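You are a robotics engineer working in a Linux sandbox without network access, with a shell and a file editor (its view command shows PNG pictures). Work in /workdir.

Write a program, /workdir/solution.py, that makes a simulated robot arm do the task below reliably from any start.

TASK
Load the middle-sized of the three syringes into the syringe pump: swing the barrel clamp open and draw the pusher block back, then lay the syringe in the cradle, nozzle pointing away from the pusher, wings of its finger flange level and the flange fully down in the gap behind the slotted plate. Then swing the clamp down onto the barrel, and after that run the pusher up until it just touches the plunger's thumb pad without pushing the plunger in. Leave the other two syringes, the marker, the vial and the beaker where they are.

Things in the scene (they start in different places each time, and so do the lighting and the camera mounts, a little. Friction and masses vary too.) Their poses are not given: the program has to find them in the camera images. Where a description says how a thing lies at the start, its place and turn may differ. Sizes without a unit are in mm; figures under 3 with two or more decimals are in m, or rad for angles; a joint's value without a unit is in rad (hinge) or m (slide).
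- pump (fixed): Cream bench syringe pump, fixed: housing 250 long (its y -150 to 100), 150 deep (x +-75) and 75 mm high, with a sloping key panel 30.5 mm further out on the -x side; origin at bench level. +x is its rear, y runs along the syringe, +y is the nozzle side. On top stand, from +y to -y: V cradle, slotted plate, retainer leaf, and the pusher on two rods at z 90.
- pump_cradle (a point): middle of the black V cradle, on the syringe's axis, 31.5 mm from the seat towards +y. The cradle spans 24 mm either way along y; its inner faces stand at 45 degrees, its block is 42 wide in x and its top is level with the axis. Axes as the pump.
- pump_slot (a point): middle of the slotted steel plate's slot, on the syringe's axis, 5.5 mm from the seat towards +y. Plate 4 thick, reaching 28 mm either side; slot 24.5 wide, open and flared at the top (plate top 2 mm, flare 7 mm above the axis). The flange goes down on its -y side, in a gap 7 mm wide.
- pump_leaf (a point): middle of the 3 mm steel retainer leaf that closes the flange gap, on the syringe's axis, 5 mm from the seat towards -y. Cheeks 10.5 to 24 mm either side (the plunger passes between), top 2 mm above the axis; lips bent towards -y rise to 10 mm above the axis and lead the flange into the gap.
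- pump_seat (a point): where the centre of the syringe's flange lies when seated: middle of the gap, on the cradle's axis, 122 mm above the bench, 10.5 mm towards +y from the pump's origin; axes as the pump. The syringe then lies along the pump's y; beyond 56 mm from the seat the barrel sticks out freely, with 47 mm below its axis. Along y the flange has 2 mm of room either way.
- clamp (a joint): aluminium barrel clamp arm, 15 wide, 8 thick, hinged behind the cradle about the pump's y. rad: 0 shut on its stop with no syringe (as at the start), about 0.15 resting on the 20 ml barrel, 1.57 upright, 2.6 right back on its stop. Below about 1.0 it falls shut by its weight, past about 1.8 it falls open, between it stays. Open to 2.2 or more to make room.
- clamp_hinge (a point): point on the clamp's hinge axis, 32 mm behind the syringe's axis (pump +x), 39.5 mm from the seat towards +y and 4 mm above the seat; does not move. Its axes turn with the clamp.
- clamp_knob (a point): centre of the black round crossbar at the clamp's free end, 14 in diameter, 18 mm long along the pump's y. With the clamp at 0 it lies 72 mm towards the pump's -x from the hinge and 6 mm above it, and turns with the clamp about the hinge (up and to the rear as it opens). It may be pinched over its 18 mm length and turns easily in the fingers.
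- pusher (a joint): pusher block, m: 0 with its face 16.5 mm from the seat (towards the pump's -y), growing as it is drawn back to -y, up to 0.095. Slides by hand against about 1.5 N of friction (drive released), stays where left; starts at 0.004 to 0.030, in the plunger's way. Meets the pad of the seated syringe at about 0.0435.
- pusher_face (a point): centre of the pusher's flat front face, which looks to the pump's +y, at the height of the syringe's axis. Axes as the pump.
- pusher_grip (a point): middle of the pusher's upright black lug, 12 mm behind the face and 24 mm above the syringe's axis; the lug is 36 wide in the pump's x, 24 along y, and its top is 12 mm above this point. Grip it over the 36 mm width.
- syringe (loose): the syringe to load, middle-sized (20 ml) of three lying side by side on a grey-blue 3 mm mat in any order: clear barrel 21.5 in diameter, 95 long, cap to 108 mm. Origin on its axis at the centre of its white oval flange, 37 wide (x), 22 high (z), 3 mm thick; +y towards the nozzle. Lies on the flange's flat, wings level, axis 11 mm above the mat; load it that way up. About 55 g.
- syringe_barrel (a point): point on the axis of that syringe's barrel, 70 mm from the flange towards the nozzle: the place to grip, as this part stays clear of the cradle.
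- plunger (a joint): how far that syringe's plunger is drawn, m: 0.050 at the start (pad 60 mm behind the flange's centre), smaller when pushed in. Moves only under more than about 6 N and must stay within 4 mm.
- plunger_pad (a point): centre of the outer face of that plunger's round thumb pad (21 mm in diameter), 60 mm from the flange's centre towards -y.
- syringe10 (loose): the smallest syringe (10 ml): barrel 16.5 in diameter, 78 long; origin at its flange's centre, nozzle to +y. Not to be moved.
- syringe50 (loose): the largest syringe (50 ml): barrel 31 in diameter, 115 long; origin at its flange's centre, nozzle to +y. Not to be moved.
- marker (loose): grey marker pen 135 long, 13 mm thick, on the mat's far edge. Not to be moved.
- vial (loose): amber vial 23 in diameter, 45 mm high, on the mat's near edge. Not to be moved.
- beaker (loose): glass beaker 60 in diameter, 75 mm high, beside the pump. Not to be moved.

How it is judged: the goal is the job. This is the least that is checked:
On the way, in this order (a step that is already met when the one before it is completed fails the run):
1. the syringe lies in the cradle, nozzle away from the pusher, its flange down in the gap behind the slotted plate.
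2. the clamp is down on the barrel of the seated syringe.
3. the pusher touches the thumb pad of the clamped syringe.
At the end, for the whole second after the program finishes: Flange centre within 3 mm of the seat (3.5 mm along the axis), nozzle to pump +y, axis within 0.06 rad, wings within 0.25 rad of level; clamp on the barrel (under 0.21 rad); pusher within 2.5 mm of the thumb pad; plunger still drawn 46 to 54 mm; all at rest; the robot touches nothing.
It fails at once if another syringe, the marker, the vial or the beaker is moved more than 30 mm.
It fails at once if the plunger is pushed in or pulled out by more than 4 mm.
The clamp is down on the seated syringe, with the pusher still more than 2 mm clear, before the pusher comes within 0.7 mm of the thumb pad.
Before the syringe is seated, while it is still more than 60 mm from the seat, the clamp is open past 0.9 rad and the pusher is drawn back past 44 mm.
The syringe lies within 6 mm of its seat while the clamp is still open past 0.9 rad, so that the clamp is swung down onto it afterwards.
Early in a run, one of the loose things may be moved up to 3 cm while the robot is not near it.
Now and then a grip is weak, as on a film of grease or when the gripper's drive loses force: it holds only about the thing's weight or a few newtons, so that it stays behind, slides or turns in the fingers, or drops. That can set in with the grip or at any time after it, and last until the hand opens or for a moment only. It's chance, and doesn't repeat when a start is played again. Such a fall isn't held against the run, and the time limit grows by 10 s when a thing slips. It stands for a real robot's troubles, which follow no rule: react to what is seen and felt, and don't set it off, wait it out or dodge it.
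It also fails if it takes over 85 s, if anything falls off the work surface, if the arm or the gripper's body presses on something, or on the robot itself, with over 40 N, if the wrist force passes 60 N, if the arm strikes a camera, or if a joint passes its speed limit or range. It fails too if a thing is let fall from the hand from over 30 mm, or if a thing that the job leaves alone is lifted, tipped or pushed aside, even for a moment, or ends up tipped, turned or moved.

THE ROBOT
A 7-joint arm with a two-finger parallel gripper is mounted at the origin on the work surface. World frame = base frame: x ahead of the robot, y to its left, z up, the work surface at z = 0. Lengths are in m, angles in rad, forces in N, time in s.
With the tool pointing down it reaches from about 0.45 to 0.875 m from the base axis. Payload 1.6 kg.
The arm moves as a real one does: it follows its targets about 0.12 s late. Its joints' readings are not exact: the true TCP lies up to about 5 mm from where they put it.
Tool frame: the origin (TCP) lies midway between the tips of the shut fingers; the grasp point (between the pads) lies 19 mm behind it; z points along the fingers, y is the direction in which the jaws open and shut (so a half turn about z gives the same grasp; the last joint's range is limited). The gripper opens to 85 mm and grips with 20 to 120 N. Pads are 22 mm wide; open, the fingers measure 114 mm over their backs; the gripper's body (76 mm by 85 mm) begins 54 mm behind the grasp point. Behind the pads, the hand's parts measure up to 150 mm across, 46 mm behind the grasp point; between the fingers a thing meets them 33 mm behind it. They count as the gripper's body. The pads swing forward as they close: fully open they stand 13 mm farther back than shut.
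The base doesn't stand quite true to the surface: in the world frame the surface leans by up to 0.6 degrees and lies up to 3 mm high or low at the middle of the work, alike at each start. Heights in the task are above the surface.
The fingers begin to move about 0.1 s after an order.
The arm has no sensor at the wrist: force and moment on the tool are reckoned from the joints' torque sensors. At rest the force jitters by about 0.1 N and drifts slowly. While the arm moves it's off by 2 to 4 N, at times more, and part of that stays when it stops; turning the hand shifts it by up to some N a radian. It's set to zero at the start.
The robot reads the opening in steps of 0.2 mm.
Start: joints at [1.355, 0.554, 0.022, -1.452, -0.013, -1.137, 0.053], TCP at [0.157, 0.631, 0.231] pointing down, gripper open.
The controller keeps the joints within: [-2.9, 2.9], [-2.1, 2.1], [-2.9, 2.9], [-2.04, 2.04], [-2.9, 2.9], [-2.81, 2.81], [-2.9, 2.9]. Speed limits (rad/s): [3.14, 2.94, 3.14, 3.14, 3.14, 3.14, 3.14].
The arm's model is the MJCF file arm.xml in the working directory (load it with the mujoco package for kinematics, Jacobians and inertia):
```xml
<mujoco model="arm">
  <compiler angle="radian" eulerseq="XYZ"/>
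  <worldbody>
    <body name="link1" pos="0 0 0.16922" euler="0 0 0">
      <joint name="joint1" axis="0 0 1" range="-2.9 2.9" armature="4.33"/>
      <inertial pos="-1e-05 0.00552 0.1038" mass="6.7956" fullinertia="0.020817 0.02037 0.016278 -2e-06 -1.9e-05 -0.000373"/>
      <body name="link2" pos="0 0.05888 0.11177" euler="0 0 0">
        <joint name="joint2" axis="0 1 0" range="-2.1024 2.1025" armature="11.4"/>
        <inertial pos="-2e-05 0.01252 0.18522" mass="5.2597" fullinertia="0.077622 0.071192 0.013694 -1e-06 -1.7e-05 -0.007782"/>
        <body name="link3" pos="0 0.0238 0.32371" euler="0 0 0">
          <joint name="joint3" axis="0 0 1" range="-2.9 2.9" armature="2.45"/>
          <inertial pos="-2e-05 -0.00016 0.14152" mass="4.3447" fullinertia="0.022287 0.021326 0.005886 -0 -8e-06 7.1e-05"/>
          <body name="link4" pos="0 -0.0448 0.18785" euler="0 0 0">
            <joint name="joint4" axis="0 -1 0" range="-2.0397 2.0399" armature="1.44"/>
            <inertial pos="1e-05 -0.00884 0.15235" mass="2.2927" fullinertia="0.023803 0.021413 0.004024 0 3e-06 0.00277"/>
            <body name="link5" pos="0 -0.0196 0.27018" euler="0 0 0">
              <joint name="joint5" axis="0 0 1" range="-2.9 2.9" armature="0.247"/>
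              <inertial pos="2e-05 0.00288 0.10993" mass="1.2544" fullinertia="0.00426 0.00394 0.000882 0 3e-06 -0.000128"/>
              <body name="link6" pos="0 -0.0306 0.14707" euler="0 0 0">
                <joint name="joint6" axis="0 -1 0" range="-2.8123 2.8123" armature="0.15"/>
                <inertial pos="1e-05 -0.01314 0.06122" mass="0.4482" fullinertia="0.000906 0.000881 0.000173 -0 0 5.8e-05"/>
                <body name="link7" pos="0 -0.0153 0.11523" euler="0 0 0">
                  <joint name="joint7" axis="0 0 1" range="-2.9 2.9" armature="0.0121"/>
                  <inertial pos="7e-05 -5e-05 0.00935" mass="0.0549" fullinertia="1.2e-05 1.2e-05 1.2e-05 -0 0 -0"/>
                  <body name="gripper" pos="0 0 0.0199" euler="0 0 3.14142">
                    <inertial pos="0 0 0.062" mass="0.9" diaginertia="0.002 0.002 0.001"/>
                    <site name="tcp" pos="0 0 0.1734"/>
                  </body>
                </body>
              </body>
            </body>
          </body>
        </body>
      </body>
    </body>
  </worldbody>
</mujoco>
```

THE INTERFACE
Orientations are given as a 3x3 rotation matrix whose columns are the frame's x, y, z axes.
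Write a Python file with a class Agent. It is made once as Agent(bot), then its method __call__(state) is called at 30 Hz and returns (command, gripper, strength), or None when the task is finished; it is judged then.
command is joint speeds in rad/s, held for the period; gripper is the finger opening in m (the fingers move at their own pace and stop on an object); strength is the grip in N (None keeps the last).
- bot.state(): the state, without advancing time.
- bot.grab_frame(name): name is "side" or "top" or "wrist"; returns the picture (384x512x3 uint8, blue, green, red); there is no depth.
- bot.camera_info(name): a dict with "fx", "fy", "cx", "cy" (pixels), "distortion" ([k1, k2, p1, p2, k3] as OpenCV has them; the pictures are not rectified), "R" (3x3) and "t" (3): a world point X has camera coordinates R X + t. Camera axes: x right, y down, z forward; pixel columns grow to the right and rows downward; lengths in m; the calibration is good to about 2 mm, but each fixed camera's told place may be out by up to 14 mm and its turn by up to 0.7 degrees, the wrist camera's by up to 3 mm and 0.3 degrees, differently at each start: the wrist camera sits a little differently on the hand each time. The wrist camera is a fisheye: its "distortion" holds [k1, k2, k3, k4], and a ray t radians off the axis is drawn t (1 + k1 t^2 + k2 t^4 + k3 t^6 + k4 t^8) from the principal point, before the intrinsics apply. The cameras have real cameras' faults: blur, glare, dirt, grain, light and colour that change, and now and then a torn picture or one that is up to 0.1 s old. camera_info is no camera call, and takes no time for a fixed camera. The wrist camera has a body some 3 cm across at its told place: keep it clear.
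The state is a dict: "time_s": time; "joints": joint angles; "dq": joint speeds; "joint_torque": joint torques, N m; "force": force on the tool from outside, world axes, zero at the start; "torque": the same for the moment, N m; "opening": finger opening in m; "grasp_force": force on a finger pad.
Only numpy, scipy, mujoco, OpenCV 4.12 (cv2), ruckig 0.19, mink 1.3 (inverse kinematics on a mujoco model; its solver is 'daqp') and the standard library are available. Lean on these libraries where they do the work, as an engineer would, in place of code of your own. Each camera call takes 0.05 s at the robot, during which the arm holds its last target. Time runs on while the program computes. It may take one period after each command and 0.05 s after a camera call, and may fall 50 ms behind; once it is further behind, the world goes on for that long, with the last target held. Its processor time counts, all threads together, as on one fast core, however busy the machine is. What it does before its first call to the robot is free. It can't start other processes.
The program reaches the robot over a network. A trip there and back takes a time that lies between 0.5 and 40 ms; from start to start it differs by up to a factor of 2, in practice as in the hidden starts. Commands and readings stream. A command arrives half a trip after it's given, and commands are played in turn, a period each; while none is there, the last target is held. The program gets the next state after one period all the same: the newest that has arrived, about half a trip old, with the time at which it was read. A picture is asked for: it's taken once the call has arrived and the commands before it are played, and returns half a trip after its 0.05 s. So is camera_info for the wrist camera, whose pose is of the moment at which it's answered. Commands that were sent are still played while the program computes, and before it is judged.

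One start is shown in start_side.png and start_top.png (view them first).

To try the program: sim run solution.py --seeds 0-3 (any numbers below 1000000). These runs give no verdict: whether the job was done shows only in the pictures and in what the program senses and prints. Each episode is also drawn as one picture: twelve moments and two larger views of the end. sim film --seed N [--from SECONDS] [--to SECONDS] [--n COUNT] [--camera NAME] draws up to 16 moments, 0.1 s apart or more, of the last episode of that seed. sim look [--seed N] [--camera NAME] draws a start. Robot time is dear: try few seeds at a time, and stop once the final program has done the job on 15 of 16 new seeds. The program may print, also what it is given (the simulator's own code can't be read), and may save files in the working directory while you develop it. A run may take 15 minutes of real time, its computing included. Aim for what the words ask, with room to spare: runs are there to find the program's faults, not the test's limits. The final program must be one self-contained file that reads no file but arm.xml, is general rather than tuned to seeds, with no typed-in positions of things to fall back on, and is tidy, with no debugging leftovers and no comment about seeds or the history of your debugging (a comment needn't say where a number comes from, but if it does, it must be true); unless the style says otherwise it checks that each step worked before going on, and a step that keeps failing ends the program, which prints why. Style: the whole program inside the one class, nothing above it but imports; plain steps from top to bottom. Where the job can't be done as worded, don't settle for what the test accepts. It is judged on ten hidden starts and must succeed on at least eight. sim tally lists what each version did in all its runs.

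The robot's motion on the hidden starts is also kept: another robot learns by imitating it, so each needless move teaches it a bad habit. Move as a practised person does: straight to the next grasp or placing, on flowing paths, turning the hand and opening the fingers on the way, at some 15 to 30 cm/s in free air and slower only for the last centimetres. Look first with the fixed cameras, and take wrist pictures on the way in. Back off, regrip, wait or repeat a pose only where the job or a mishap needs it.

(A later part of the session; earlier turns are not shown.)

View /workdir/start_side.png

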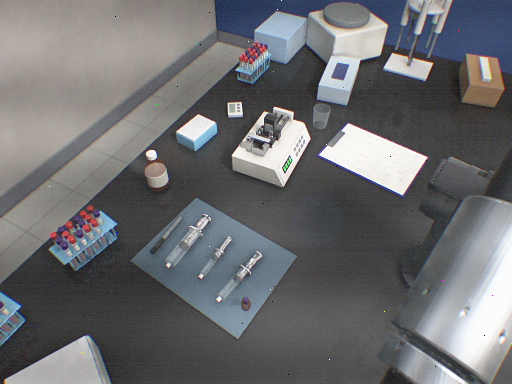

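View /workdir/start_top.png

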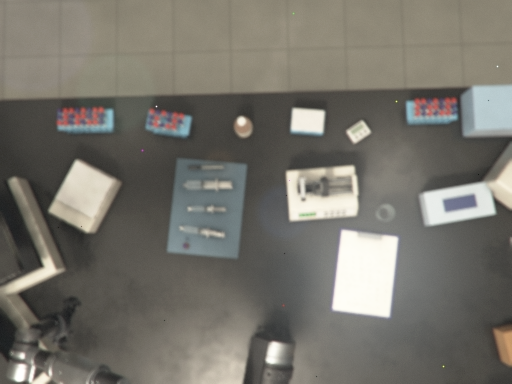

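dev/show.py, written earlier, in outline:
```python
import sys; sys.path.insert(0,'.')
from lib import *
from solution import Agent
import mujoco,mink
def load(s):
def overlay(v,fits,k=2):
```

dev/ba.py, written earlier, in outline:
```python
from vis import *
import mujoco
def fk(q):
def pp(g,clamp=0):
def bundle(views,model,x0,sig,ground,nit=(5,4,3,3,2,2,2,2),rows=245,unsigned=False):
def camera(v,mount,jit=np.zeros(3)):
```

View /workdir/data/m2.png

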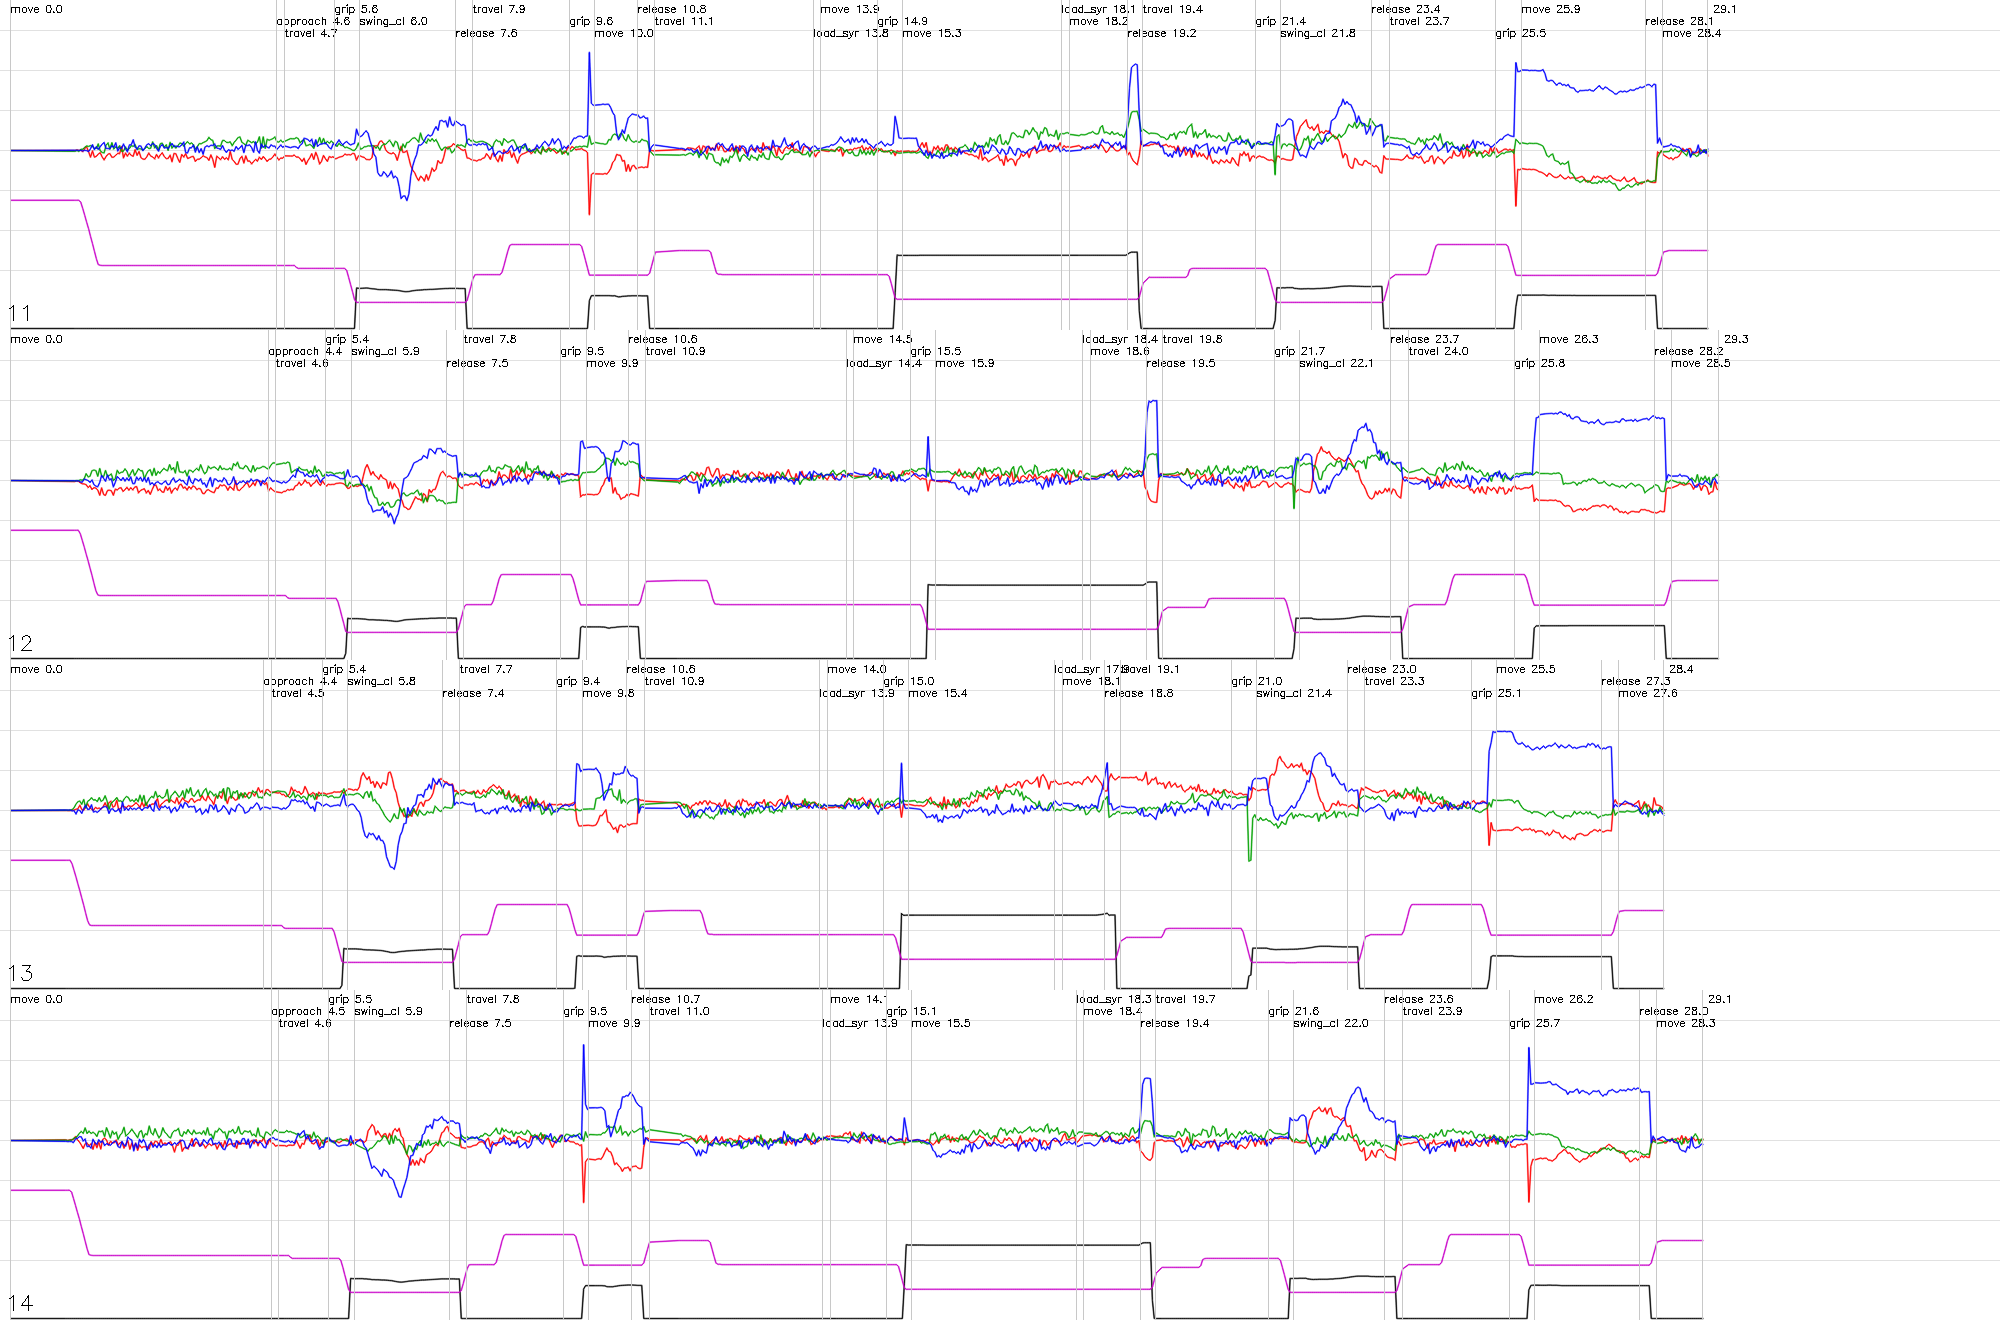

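```bash
cd /workdir; cat > dev/z.py <<'E'
from show import *
ims=[]
for s in (12,13,14,11):
    V,E,L=load(s)
    for i,(x,y) in ((10,(190,50)),(15,(190,130)),(14,(190,10)),(5,(330,70))):
        im=V[i]['image']; im=cv2.convertScaleAbs(im,alpha=240/np.percentile(im,99))[y:y+170,x:x+170]
        ims.append(cv2.resize(im,None,fx=3,fy=3,interpolation=cv2.INTER_CUBIC))
cv2.imwrite('data/m.png',tile(ims,4))
E
python dev/z.py
```

View /workdir/data/m.png

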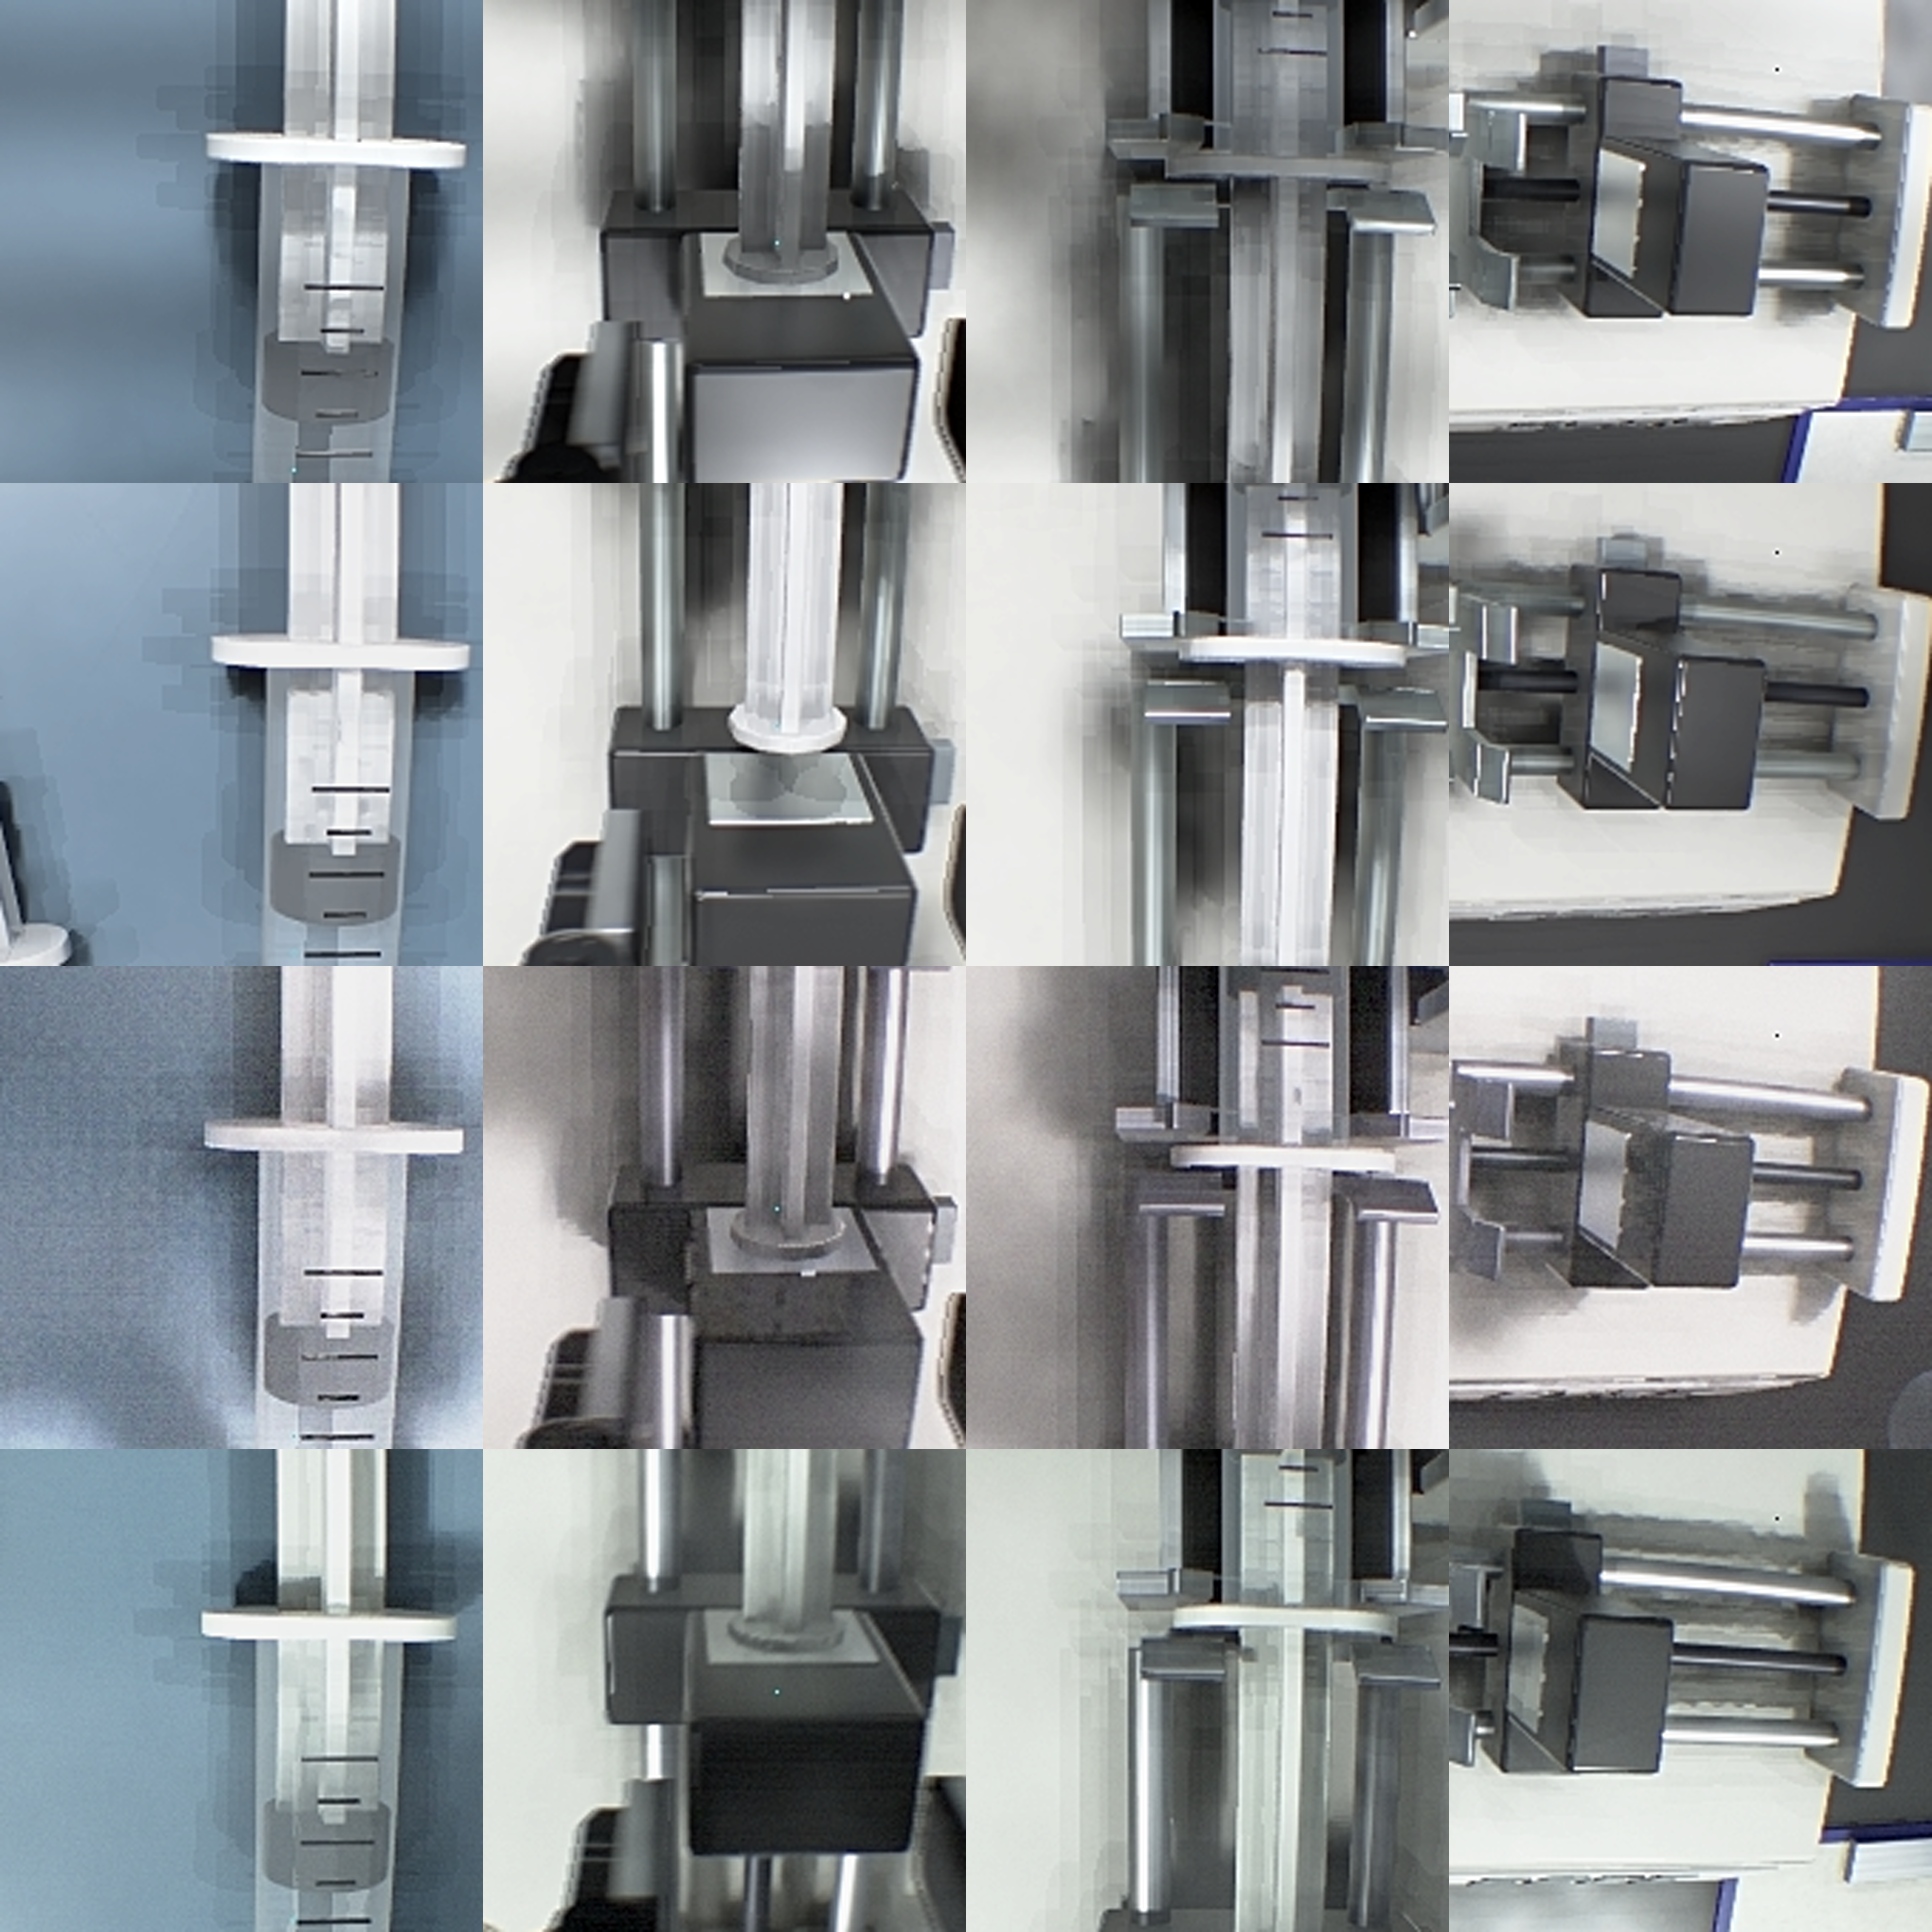

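View /workdir/data/m13.png

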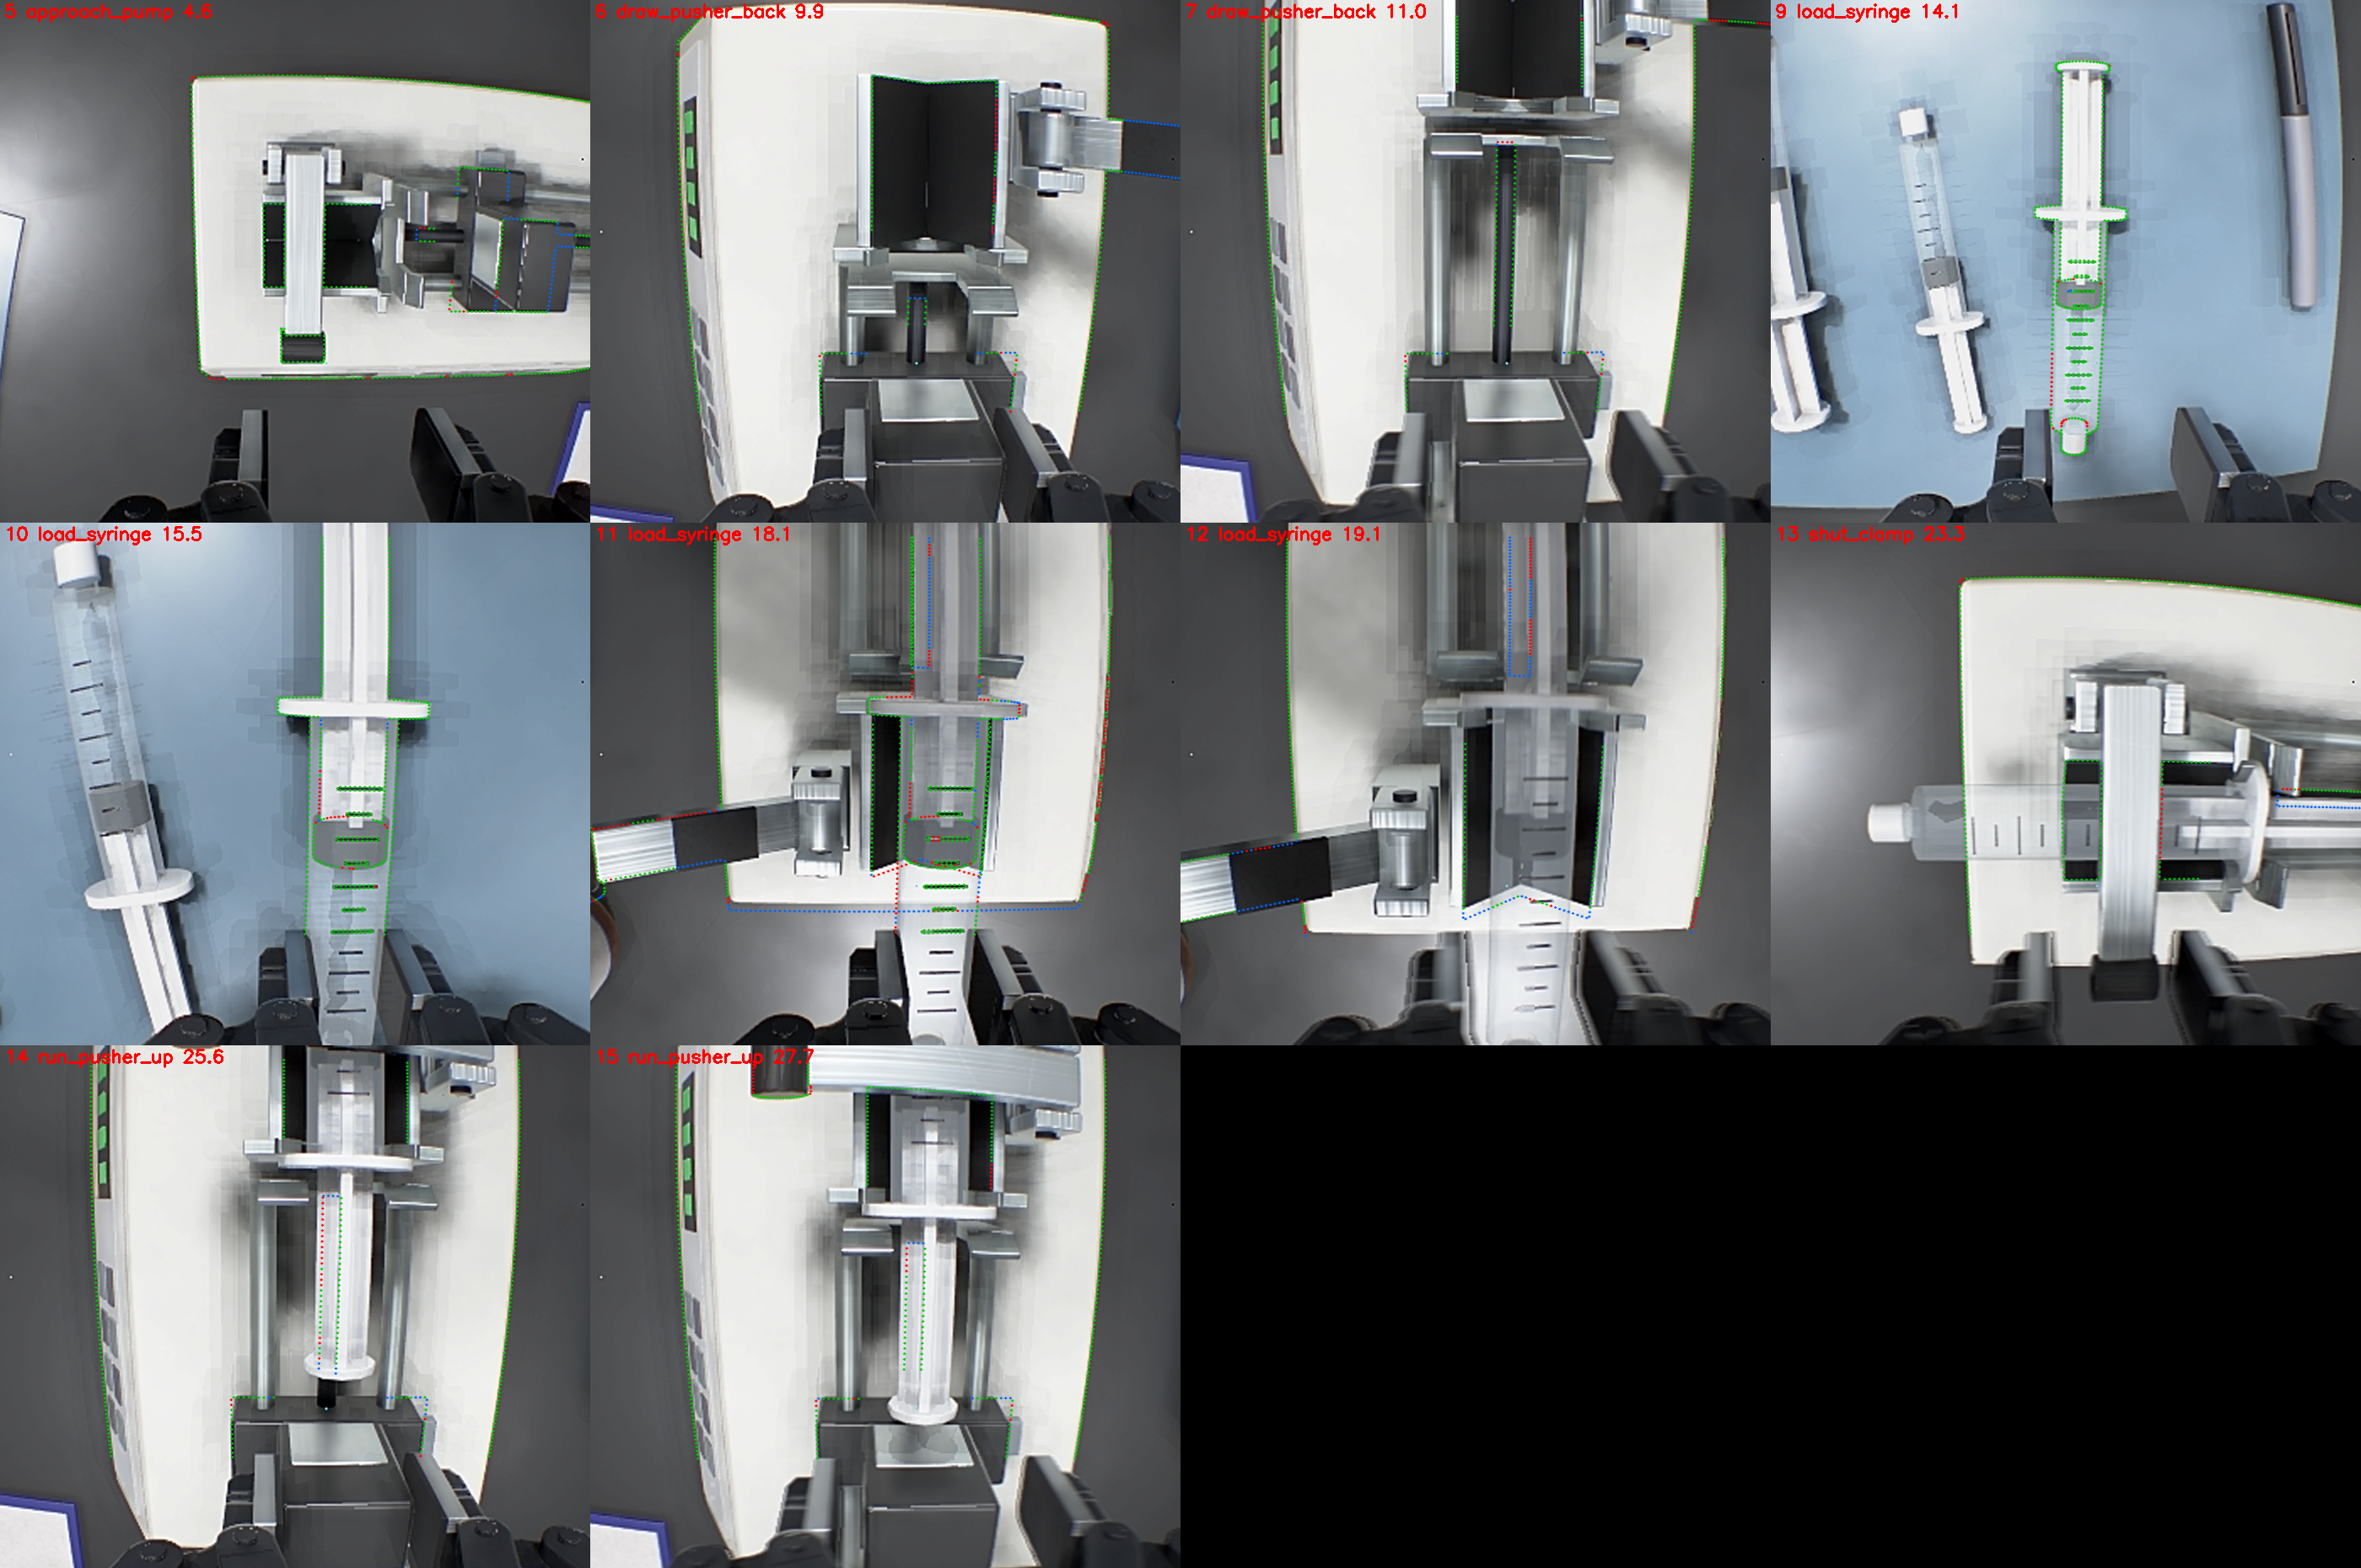

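```bash
cd /workdir; cat > dev/ba4.py <<'E'
from show import *
from ba import camera,fk
box,rod=A.box,A.rod
G0=dict(hx=75.,hy0=-160.5,hy1=89.5,hz=-47.,px=-105.5,pz=-105.,ex=36.3,ey=-160.3,ez=-15.,sr=3.1,bx=33.7,bz=-17.,b0=-42.,bf=0.,bb=25.3,vx=17.3,vz=-14.5,vy=55.2,vt=2.2,aw=7.6,a1=11.,kr=7.,kl=8.5,lx=17.7,lb=23.5,lf=0.,lz=36.,fx=15.,f0=-15.,f1=14.,
  rib=8.1,s0=29.8,s1=37.8,str=9.3,cr=5.9,pad=-60.,pt=2.,m0=17.9,dm=6.,ml=5.1,ms=2.7,mz=11.,mw=.4,ft=1.7,fw=18.5,br=10.75,pr=10.5)
S0={k:1.5 for k in G0}; S0.update(hx=.3,hy0=.5,hy1=.3,hz=.5,px=.5,dm=.05,mw=.1,pad=.2,lz=.3,br=.2,mz=.2,b0=3,f0=2,f1=2,ft=.3,fw=.3,pr=.3)
def sp(g):
    return [(rod((0,95),g['br']),A.CLEAR),(box((-g['rib'],g['rib']),(g['pad']+1,g['s0']),(0,)),A.WHITE),(rod((g['s0'],g['s1']),g['str']),A.RUBBER),(rod((95,108),g['cr']),A.WHITE),(rod((-g['ft'],g['ft']),11)*(g['fw']/11,1,1),A.WHITE),(rod((g['pad'],g['pad']+g['pt']),g['pr']),A.WHITE)]+[(box(np.array([-1,1])*(g['ms'] if k%2 else g['ml']),g['m0']+g['dm']*k+np.array([-1,1])*g['mw'],(g['mz'],)),A.BLACK) for k in range(11)]
def pp(g,q,clamp,front,syr=None):
    f=-16.5-q; L=(g['hy0'],g['hy1']); cr=(7.5,g['vy'])
    P=[(np.vstack([box((-75,g['hx']),L,(-122,g['hz'])),box((g['px'],),L,(-122,g['pz']))]),A.WHITE),
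      (box((-g['ex'],g['ex']),(g['ey'],-148.5),(-47,g['ez'])),A.WHITE),
      (rod((-144.5,-6.5),g['sr'])-(0,0,32),A.BLACK),
      (box((-8,8),(-147,-139),(-38,-26)),A.DULL),
      (box((-27,27),(-10,7.5),(-38,5)),A.DULL),
      (box((-g['bx'],g['bx']),(f-g['bb'],f+g['bf']),(g['b0'],g['bz'])),A.BLACK),
      *[(np.vstack([box((x,),cr,(g['vt'],)),box((0,),cr,(g['vz'],))]),A.BLACK) for x in(-g['vx'],g['vx'])],
      (box((-28,28),(3.5,9),(-17,2)),A.DULL),
      (box((-g['lx'],g['lx']),(f-g['lb'],f+g['lf']),(g['bz'],g['lz'])),A.BLACK)]
    if front: P.append((box((-g['fx'],g['fx']),(f,),(g['f0'],g['f1'])),A.STEEL))
    if syr is not None: P+=[(p+syr,s if i>3 else A.DULL) for i,(p,s) in enumerate(sp(g))]
    P+=[(1000*p,s) for p,s in A.placed([(rod((-g['kl'],g['kl']),g['kr'])+(-72,0,6),A.BLACK),(box((-66,8),(-g['aw'],g['aw']),(g['a1'],)) if clamp<1 else box((-66,8),(-8,8),(-4,11)),A.WHITE if clamp<1 else A.DULL)],A.clamp_frame(clamp))]
    return P
def fingers(op):
    return [(box((-13,13),(s*(op*500-1),s*(op*500+22)),(0,60)),A.DULL) for s in(-1,1)]
names=[];x0=[];sig=[]
def par(n,v,s):
    v=np.atleast_1d(v); i=len(x0); x0.extend(v); sig.extend(np.broadcast_to(s,v.shape)); names.append((n,slice(i,i+len(v)))); return names[-1][1]
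gi=par('g',list(G0.values()),[S0[k] for k in G0]); views=[]
def cam(v,mount,jit):
    C=np.eye(4); C[:3,:3]=v['R']; C[:3,3]=v['t']; M=np.linalg.inv(v['hand'])@np.linalg.inv(C)
    M[:3,:3]=Rot.from_rotvec(mount[3:]).as_matrix()@M[:3,:3]; M[:3,3]+=mount[:3]; C=v['hand']@M; C[:3,3]+=jit; C=np.linalg.inv(C)
    return dict(v,R=C[:3,:3],t=C[:3,3])
def scan(v,pump,clamp,syr,qs):
    sc=[]
    for q in qs:
        P=A.placed(pp(G0,q,clamp,front(v,pump,q),syr),A.matrix(pump))+A.placed(fingers(v['st']['opening']),v['hand'])
        e,_,px,n,sg,w=A.outline(v,P,A.BENCH,300); d,c=A.nearest_edges(v,px,n,sg,2); sc.append(np.sum(w*(c*(abs(d)<1.5)-.5)))
    return qs[np.argmax(sc)]
def front(v,pump,q): return (np.linalg.inv(A.matrix(pump))@np.r_[-v['R'].T@v['t'],1])[1]>-.0165-q/1000+.02
for s in (0,11,12,13,14):
    V,E,L=load(s); pump0=[e for e in E if e['i']==5 and e['kind']=='fit'][0]['x'][:6]
    P=par(f'pump{s}',pump0,[.002]*3+[.007,.007,.005]); M=par(f'mount{s}',np.zeros(6),[.0005]*3+[.003]*3)
    q0=scan(V[5],pump0,0,None,np.arange(2,33,1.)); q1=scan(V[14],pump0,.15,np.zeros(3),np.arange(40,75,1.)); q2=scan(V[15],pump0,.15,np.zeros(3),np.arange(25,60,1.))
    print(s,q0,scan(V[6],pump0,2.6,None,np.arange(2,33,1.)),scan(V[7],pump0,2.6,None,np.arange(40,75,1.)),q1,q2)
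    Q=par(f'q{s}',[q0,q1,q2],2.); Y=par(f'syr{s}',[0,0 if s!=11 else 2,0],[1.5,1.5,.3])
    for i,qi,cl,yi in ((5,0,0,None),(6,0,2.6,None),(7,1,2.6,None),(12,1,2.6,0),(13,1,.15,0),(14,1,.15,0),(15,2,.15,1)):
        if s==11 and i==15: continue
        J=par('j',np.zeros(3),.0003); fr=front(V[i],pump0,[q0,q1,q2][qi])
        def f(x,v=V[i],P=P,M=M,Q=Q,Y=Y,J=J,qi=qi,cl=cl,yi=yi,fr=fr):
            return cam(v,x[M],x[J]),A.placed(pp(dict(zip(G0,x[gi])),x[Q][qi],cl,fr,None if yi is None else np.r_[0,x[Y][yi],x[Y][2]]),A.matrix(x[P]))+A.placed(fingers(v['st']['opening']),v['hand'])
        views.append((f,np.r_[gi,P,M,Q,Y,J],A.BENCH,(s,i)))
    y0=[e for e in E if e['i']==9 and e['kind']=='fit'][0]['x']; Y=par(f'mat{s}',y0,[.002]*3+[.006,.006,.01]); D=par(f'shift{s}',np.zeros(6),[.001,.0004,.0004,.003,.02,.02])
    for i in (9,10):
        J=par('j',np.zeros(3),.0003)
        def f(x,v=V[i],M=M,Y=Y,D=D,J=J,i=i): return cam(v,x[M],x[J]),A.placed(sp(dict(zip(G0,x[gi]))),A.matrix(x[Y])@A.matrix(x[D]*(i==10)))+A.placed(fingers(v['st']['opening']),v['hand'])
        views.append((f,np.r_[gi,M,Y,D,J],A.MAT,(s,i)))
x0=np.array(x0,float); sig=np.array(sig); x=x0.copy(); nv=len(views)
for reach in (4,3,3,2,2,2):
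    Js=[];D=[];Wt=[]
    for k,(f,idx,ground,_) in enumerate(views):
        v,P=f(x); e,t,px,n,sg,w=A.outline(v,P,ground,300); d,c=A.nearest_edges(v,px,n,sg,reach); J=np.zeros((len(d),len(x)+nv))
        for a in idx:
            y=x.copy(); y[a]+=.01*sig[a]; v2,P2=f(y); X=np.vstack([p for p,_ in P2]); J[:,a]=100*((A.project(v2,X[e[:,0]]*(1-t)+X[e[:,1]]*t)-px)*n).sum(1)
        J[:,len(x)+k]=-.2*sg; Js.append(J); D.append(d); Wt.append(w*c)
    J=np.vstack(Js); d=np.concatenate(D); w=np.concatenate(Wt); z=np.r_[(x-x0)/sig,np.zeros(nv)]; dz=0*z
    for k in range(4):
        W=w/(1+((d-J@dz)/(.3*reach))**2)/1.5**2; H=J.T@(J*W[:,None])+np.eye(len(z)); dz=np.linalg.solve(H,J.T@(W*d)-z)
    x+=dz[:len(x)]*sig
sd=np.sqrt(np.diag(np.linalg.inv(H)))[:len(x)]*sig
print(' '.join('%s=%.2f(%.2f)'%(k,a,b) for k,a,b in zip(G0,x,sd)))
for n,sl in names[1:]:
    if n!='j': print(n,x[sl]*(1 if n[0]=='q' or n[:3]=='syr' else 1000))
print(np.array([x[sl] for n,sl in names if n=='j']).std(0)*1000, dz[len(x):]*.2)
ims=[]
for f,idx,ground,(s,i) in views:
    if s in(0,12,14) and i in(5,7,13,15):
        v,P=f(x); ims.append(overlay(v,[dict(parts=P,ground=ground,row=300)])[:620,220:940])
cv2.imwrite('data/m.png',tile(ims,4))
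E
time python dev/ba4.py
```

View /workdir/data/m.png

```text
0 21.0 23.0 65.0 65.0 46.0
11 8.0 9.0 45.0 45.0 28.0
12 23.0 23.0 60.0 61.0 45.0
13 24.0 24.0 67.0 67.0 54.0
14 22.0 24.0 59.0 60.0 46.0
hx=74.62(0.09) hy0=-159.65(0.20) hy1=89.17(0.09) hz=-48.20(0.17) px=-105.24(0.25) pz=-109.61(0.71) ex=35.85(0.18) ey=-158.04(0.27) ez=-14.88(0.38) sr=3.30(0.05) bx=33.39(0.06) bz=-16.93(0.26) b0=-42.96(0.33) bf=-1.28(0.17) bb=25.11(0.19) vx=17.55(0.03) vz=-14.94(1.03) vy=55.45(0.09) vt=1.24(0.19) aw=7.07(0.04) a1=9.29(0.26) kr=6.73(0.09) kl=8.62(0.07) lx=17.24(0.06) lb=23.15(0.18) lf=-1.11(0.24) lz=35.74(0.21) fx=14.30(0.05) f0=-14.66(0.31) f1=14.76(0.27) rib=7.86(0.04) s0=30.24(0.18) s1=38.05(0.11) str=9.54(0.09) cr=5.42(0.19) pad=-60.03(0.11) pt=2.85(0.26) m0=17.97(0.04) dm=6.01(0.01) ml=5.37(0.08) ms=3.00(0.08) mz=10.90(0.13) mw=0.51(0.02) ft=1.63(0.03) fw=18.64(0.08) br=10.63(0.04) pr=10.33(0.11)
pump0 [ 584.162 -144.014  122.936   -1.517    8.381 -182.874]
mount0 [ 0.216 -0.058 -0.098 -3.157  2.046 -0.783]
q0 [20.302 62.575 44.389]
syr0 [-0.095 -0.043  0.044]
mat0 [  590.028   254.526    14.394     2.818     1.556 -3020.81 ]
shift0 [-0.186 -0.065 -0.083 -0.562 -2.398  0.749]
pump11 [ 558.616 -126.098  122.485   -5.853    6.222 -178.459]
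mount11 [ 0.53  -0.43  -0.07   1.094  3.291 -0.573]
q11 [ 7.969 43.868 28.   ]
syr11 [0.04 2.   0.08]
mat11 [ 521.953  211.526   13.939   -2.259    1.479 3040.295]
shift11 [-0.271 -0.214 -0.081  0.546 -6.242  9.577]
pump12 [ 563.728  -90.004  123.249   -2.429    7.763 -119.741]
mount12 [ 0.082 -0.04  -0.103 -1.735  2.104 -0.437]
q12 [22.309 59.271 43.915]
syr12 [-0.624 -0.649  0.128]
mat12 [484.539 292.582  14.285  -3.33   -1.632  28.469]
shift12 [  0.14   -0.108  -0.051  -0.449  -6.701 -12.688]
pump13 [594.258 -97.096 123.159  -2.231   7.475 -84.236]
mount13 [ 0.332 -0.517 -0.087  1.615  4.941  0.834]
q13 [23.383 66.227 53.266]
syr13 [1.591 1.567 0.262]
mat13 [ 553.788  295.743   14.254   -0.274   -1.807 2665.031]
shift13 [-0.324 -0.002 -0.051  0.502 -4.102  0.138]
pump14 [ 590.314 -136.836  123.53    -6.288    5.43   154.349]
mount14 [ 0.248  0.045 -0.122 -3.073  4.06   0.233]
q14 [21.661 58.011 44.463]
syr14 [-0.745 -0.881  0.325]
mat14 [  568.679   237.557    14.353    -0.661    -1.161 -2730.112]
shift14 [-0.18  -0.154  0.027  0.232 -1.366  1.089]
[0.09  0.164 0.135] [ 0.255  0.028  0.12   0.192  0.254  0.009  0.058  0.081  0.118 -0.098 -0.193 -0.168  0.072  0.076 -0.168 -0.067 -0.002 -0.017  0.01   0.081  0.041  0.062 -0.194 -0.147 -0.117 -0.05   0.031 -0.124
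 -0.097  0.118  0.119 -0.117 -0.142 -0.086 -0.042 -0.015 -0.126 -0.156  0.102  0.09  -0.144 -0.142 -0.1    0.056]

real	0m16.757s
user	0m24.041s
sys	0m0.596s
```

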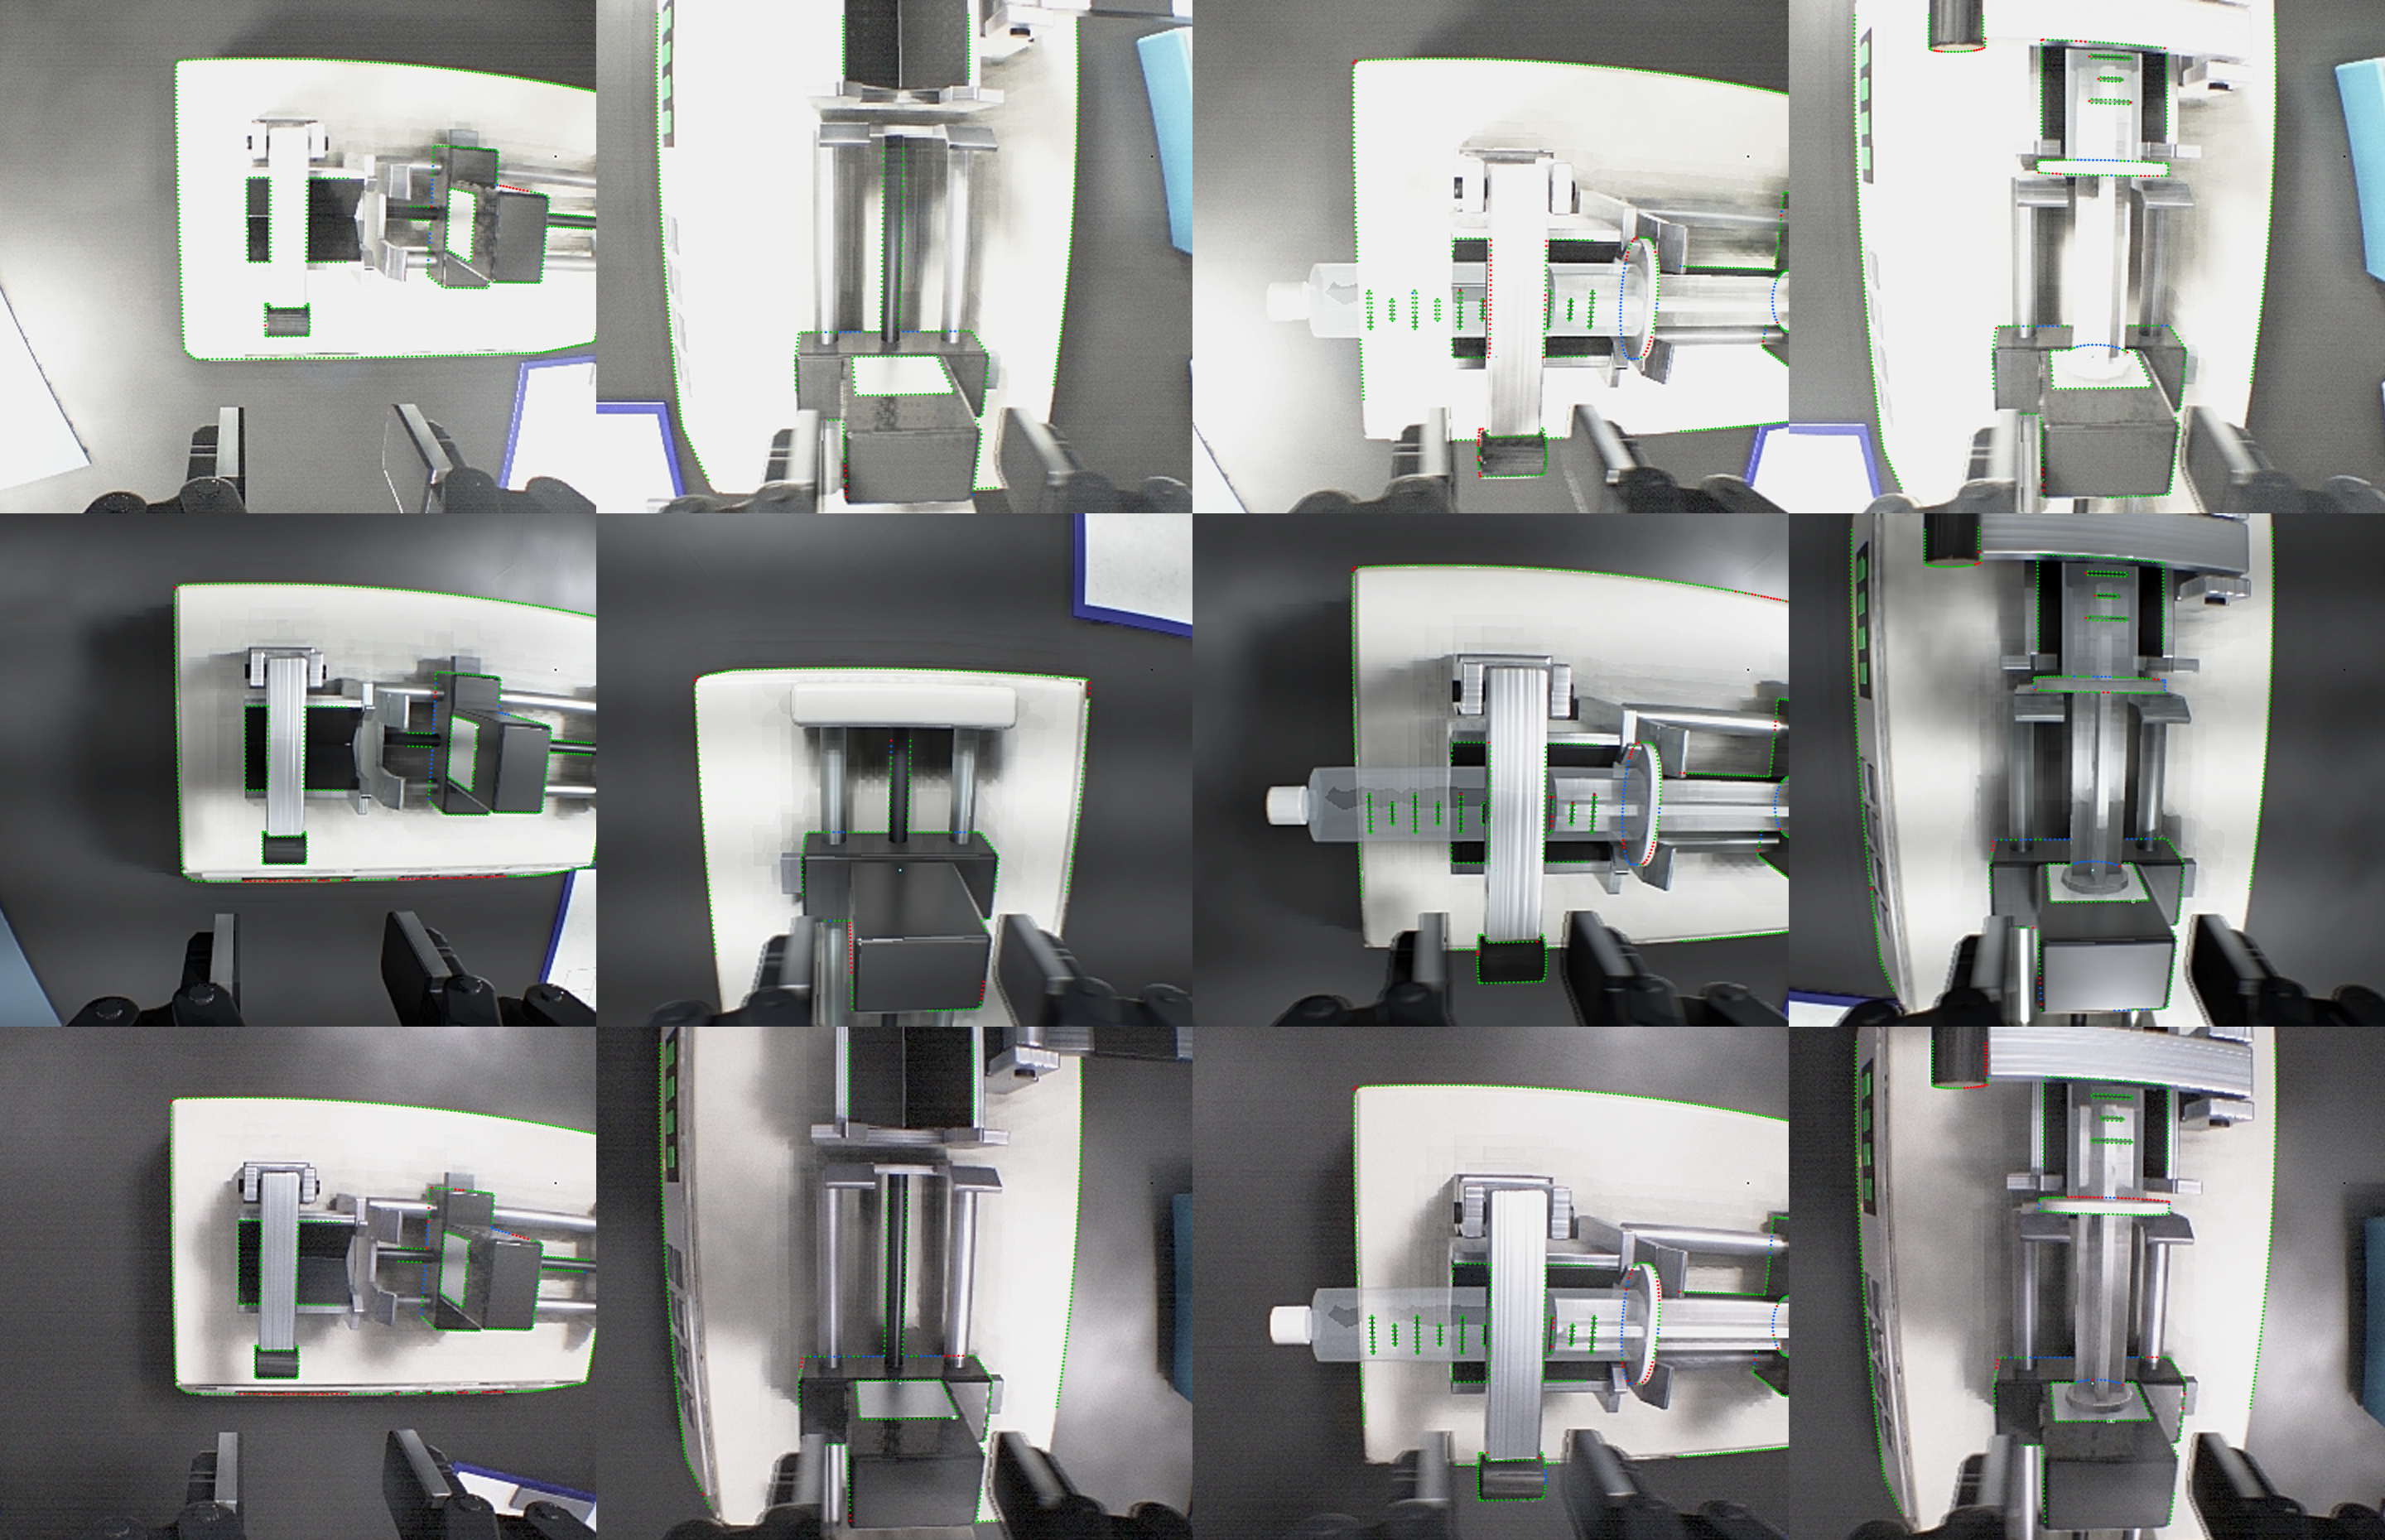

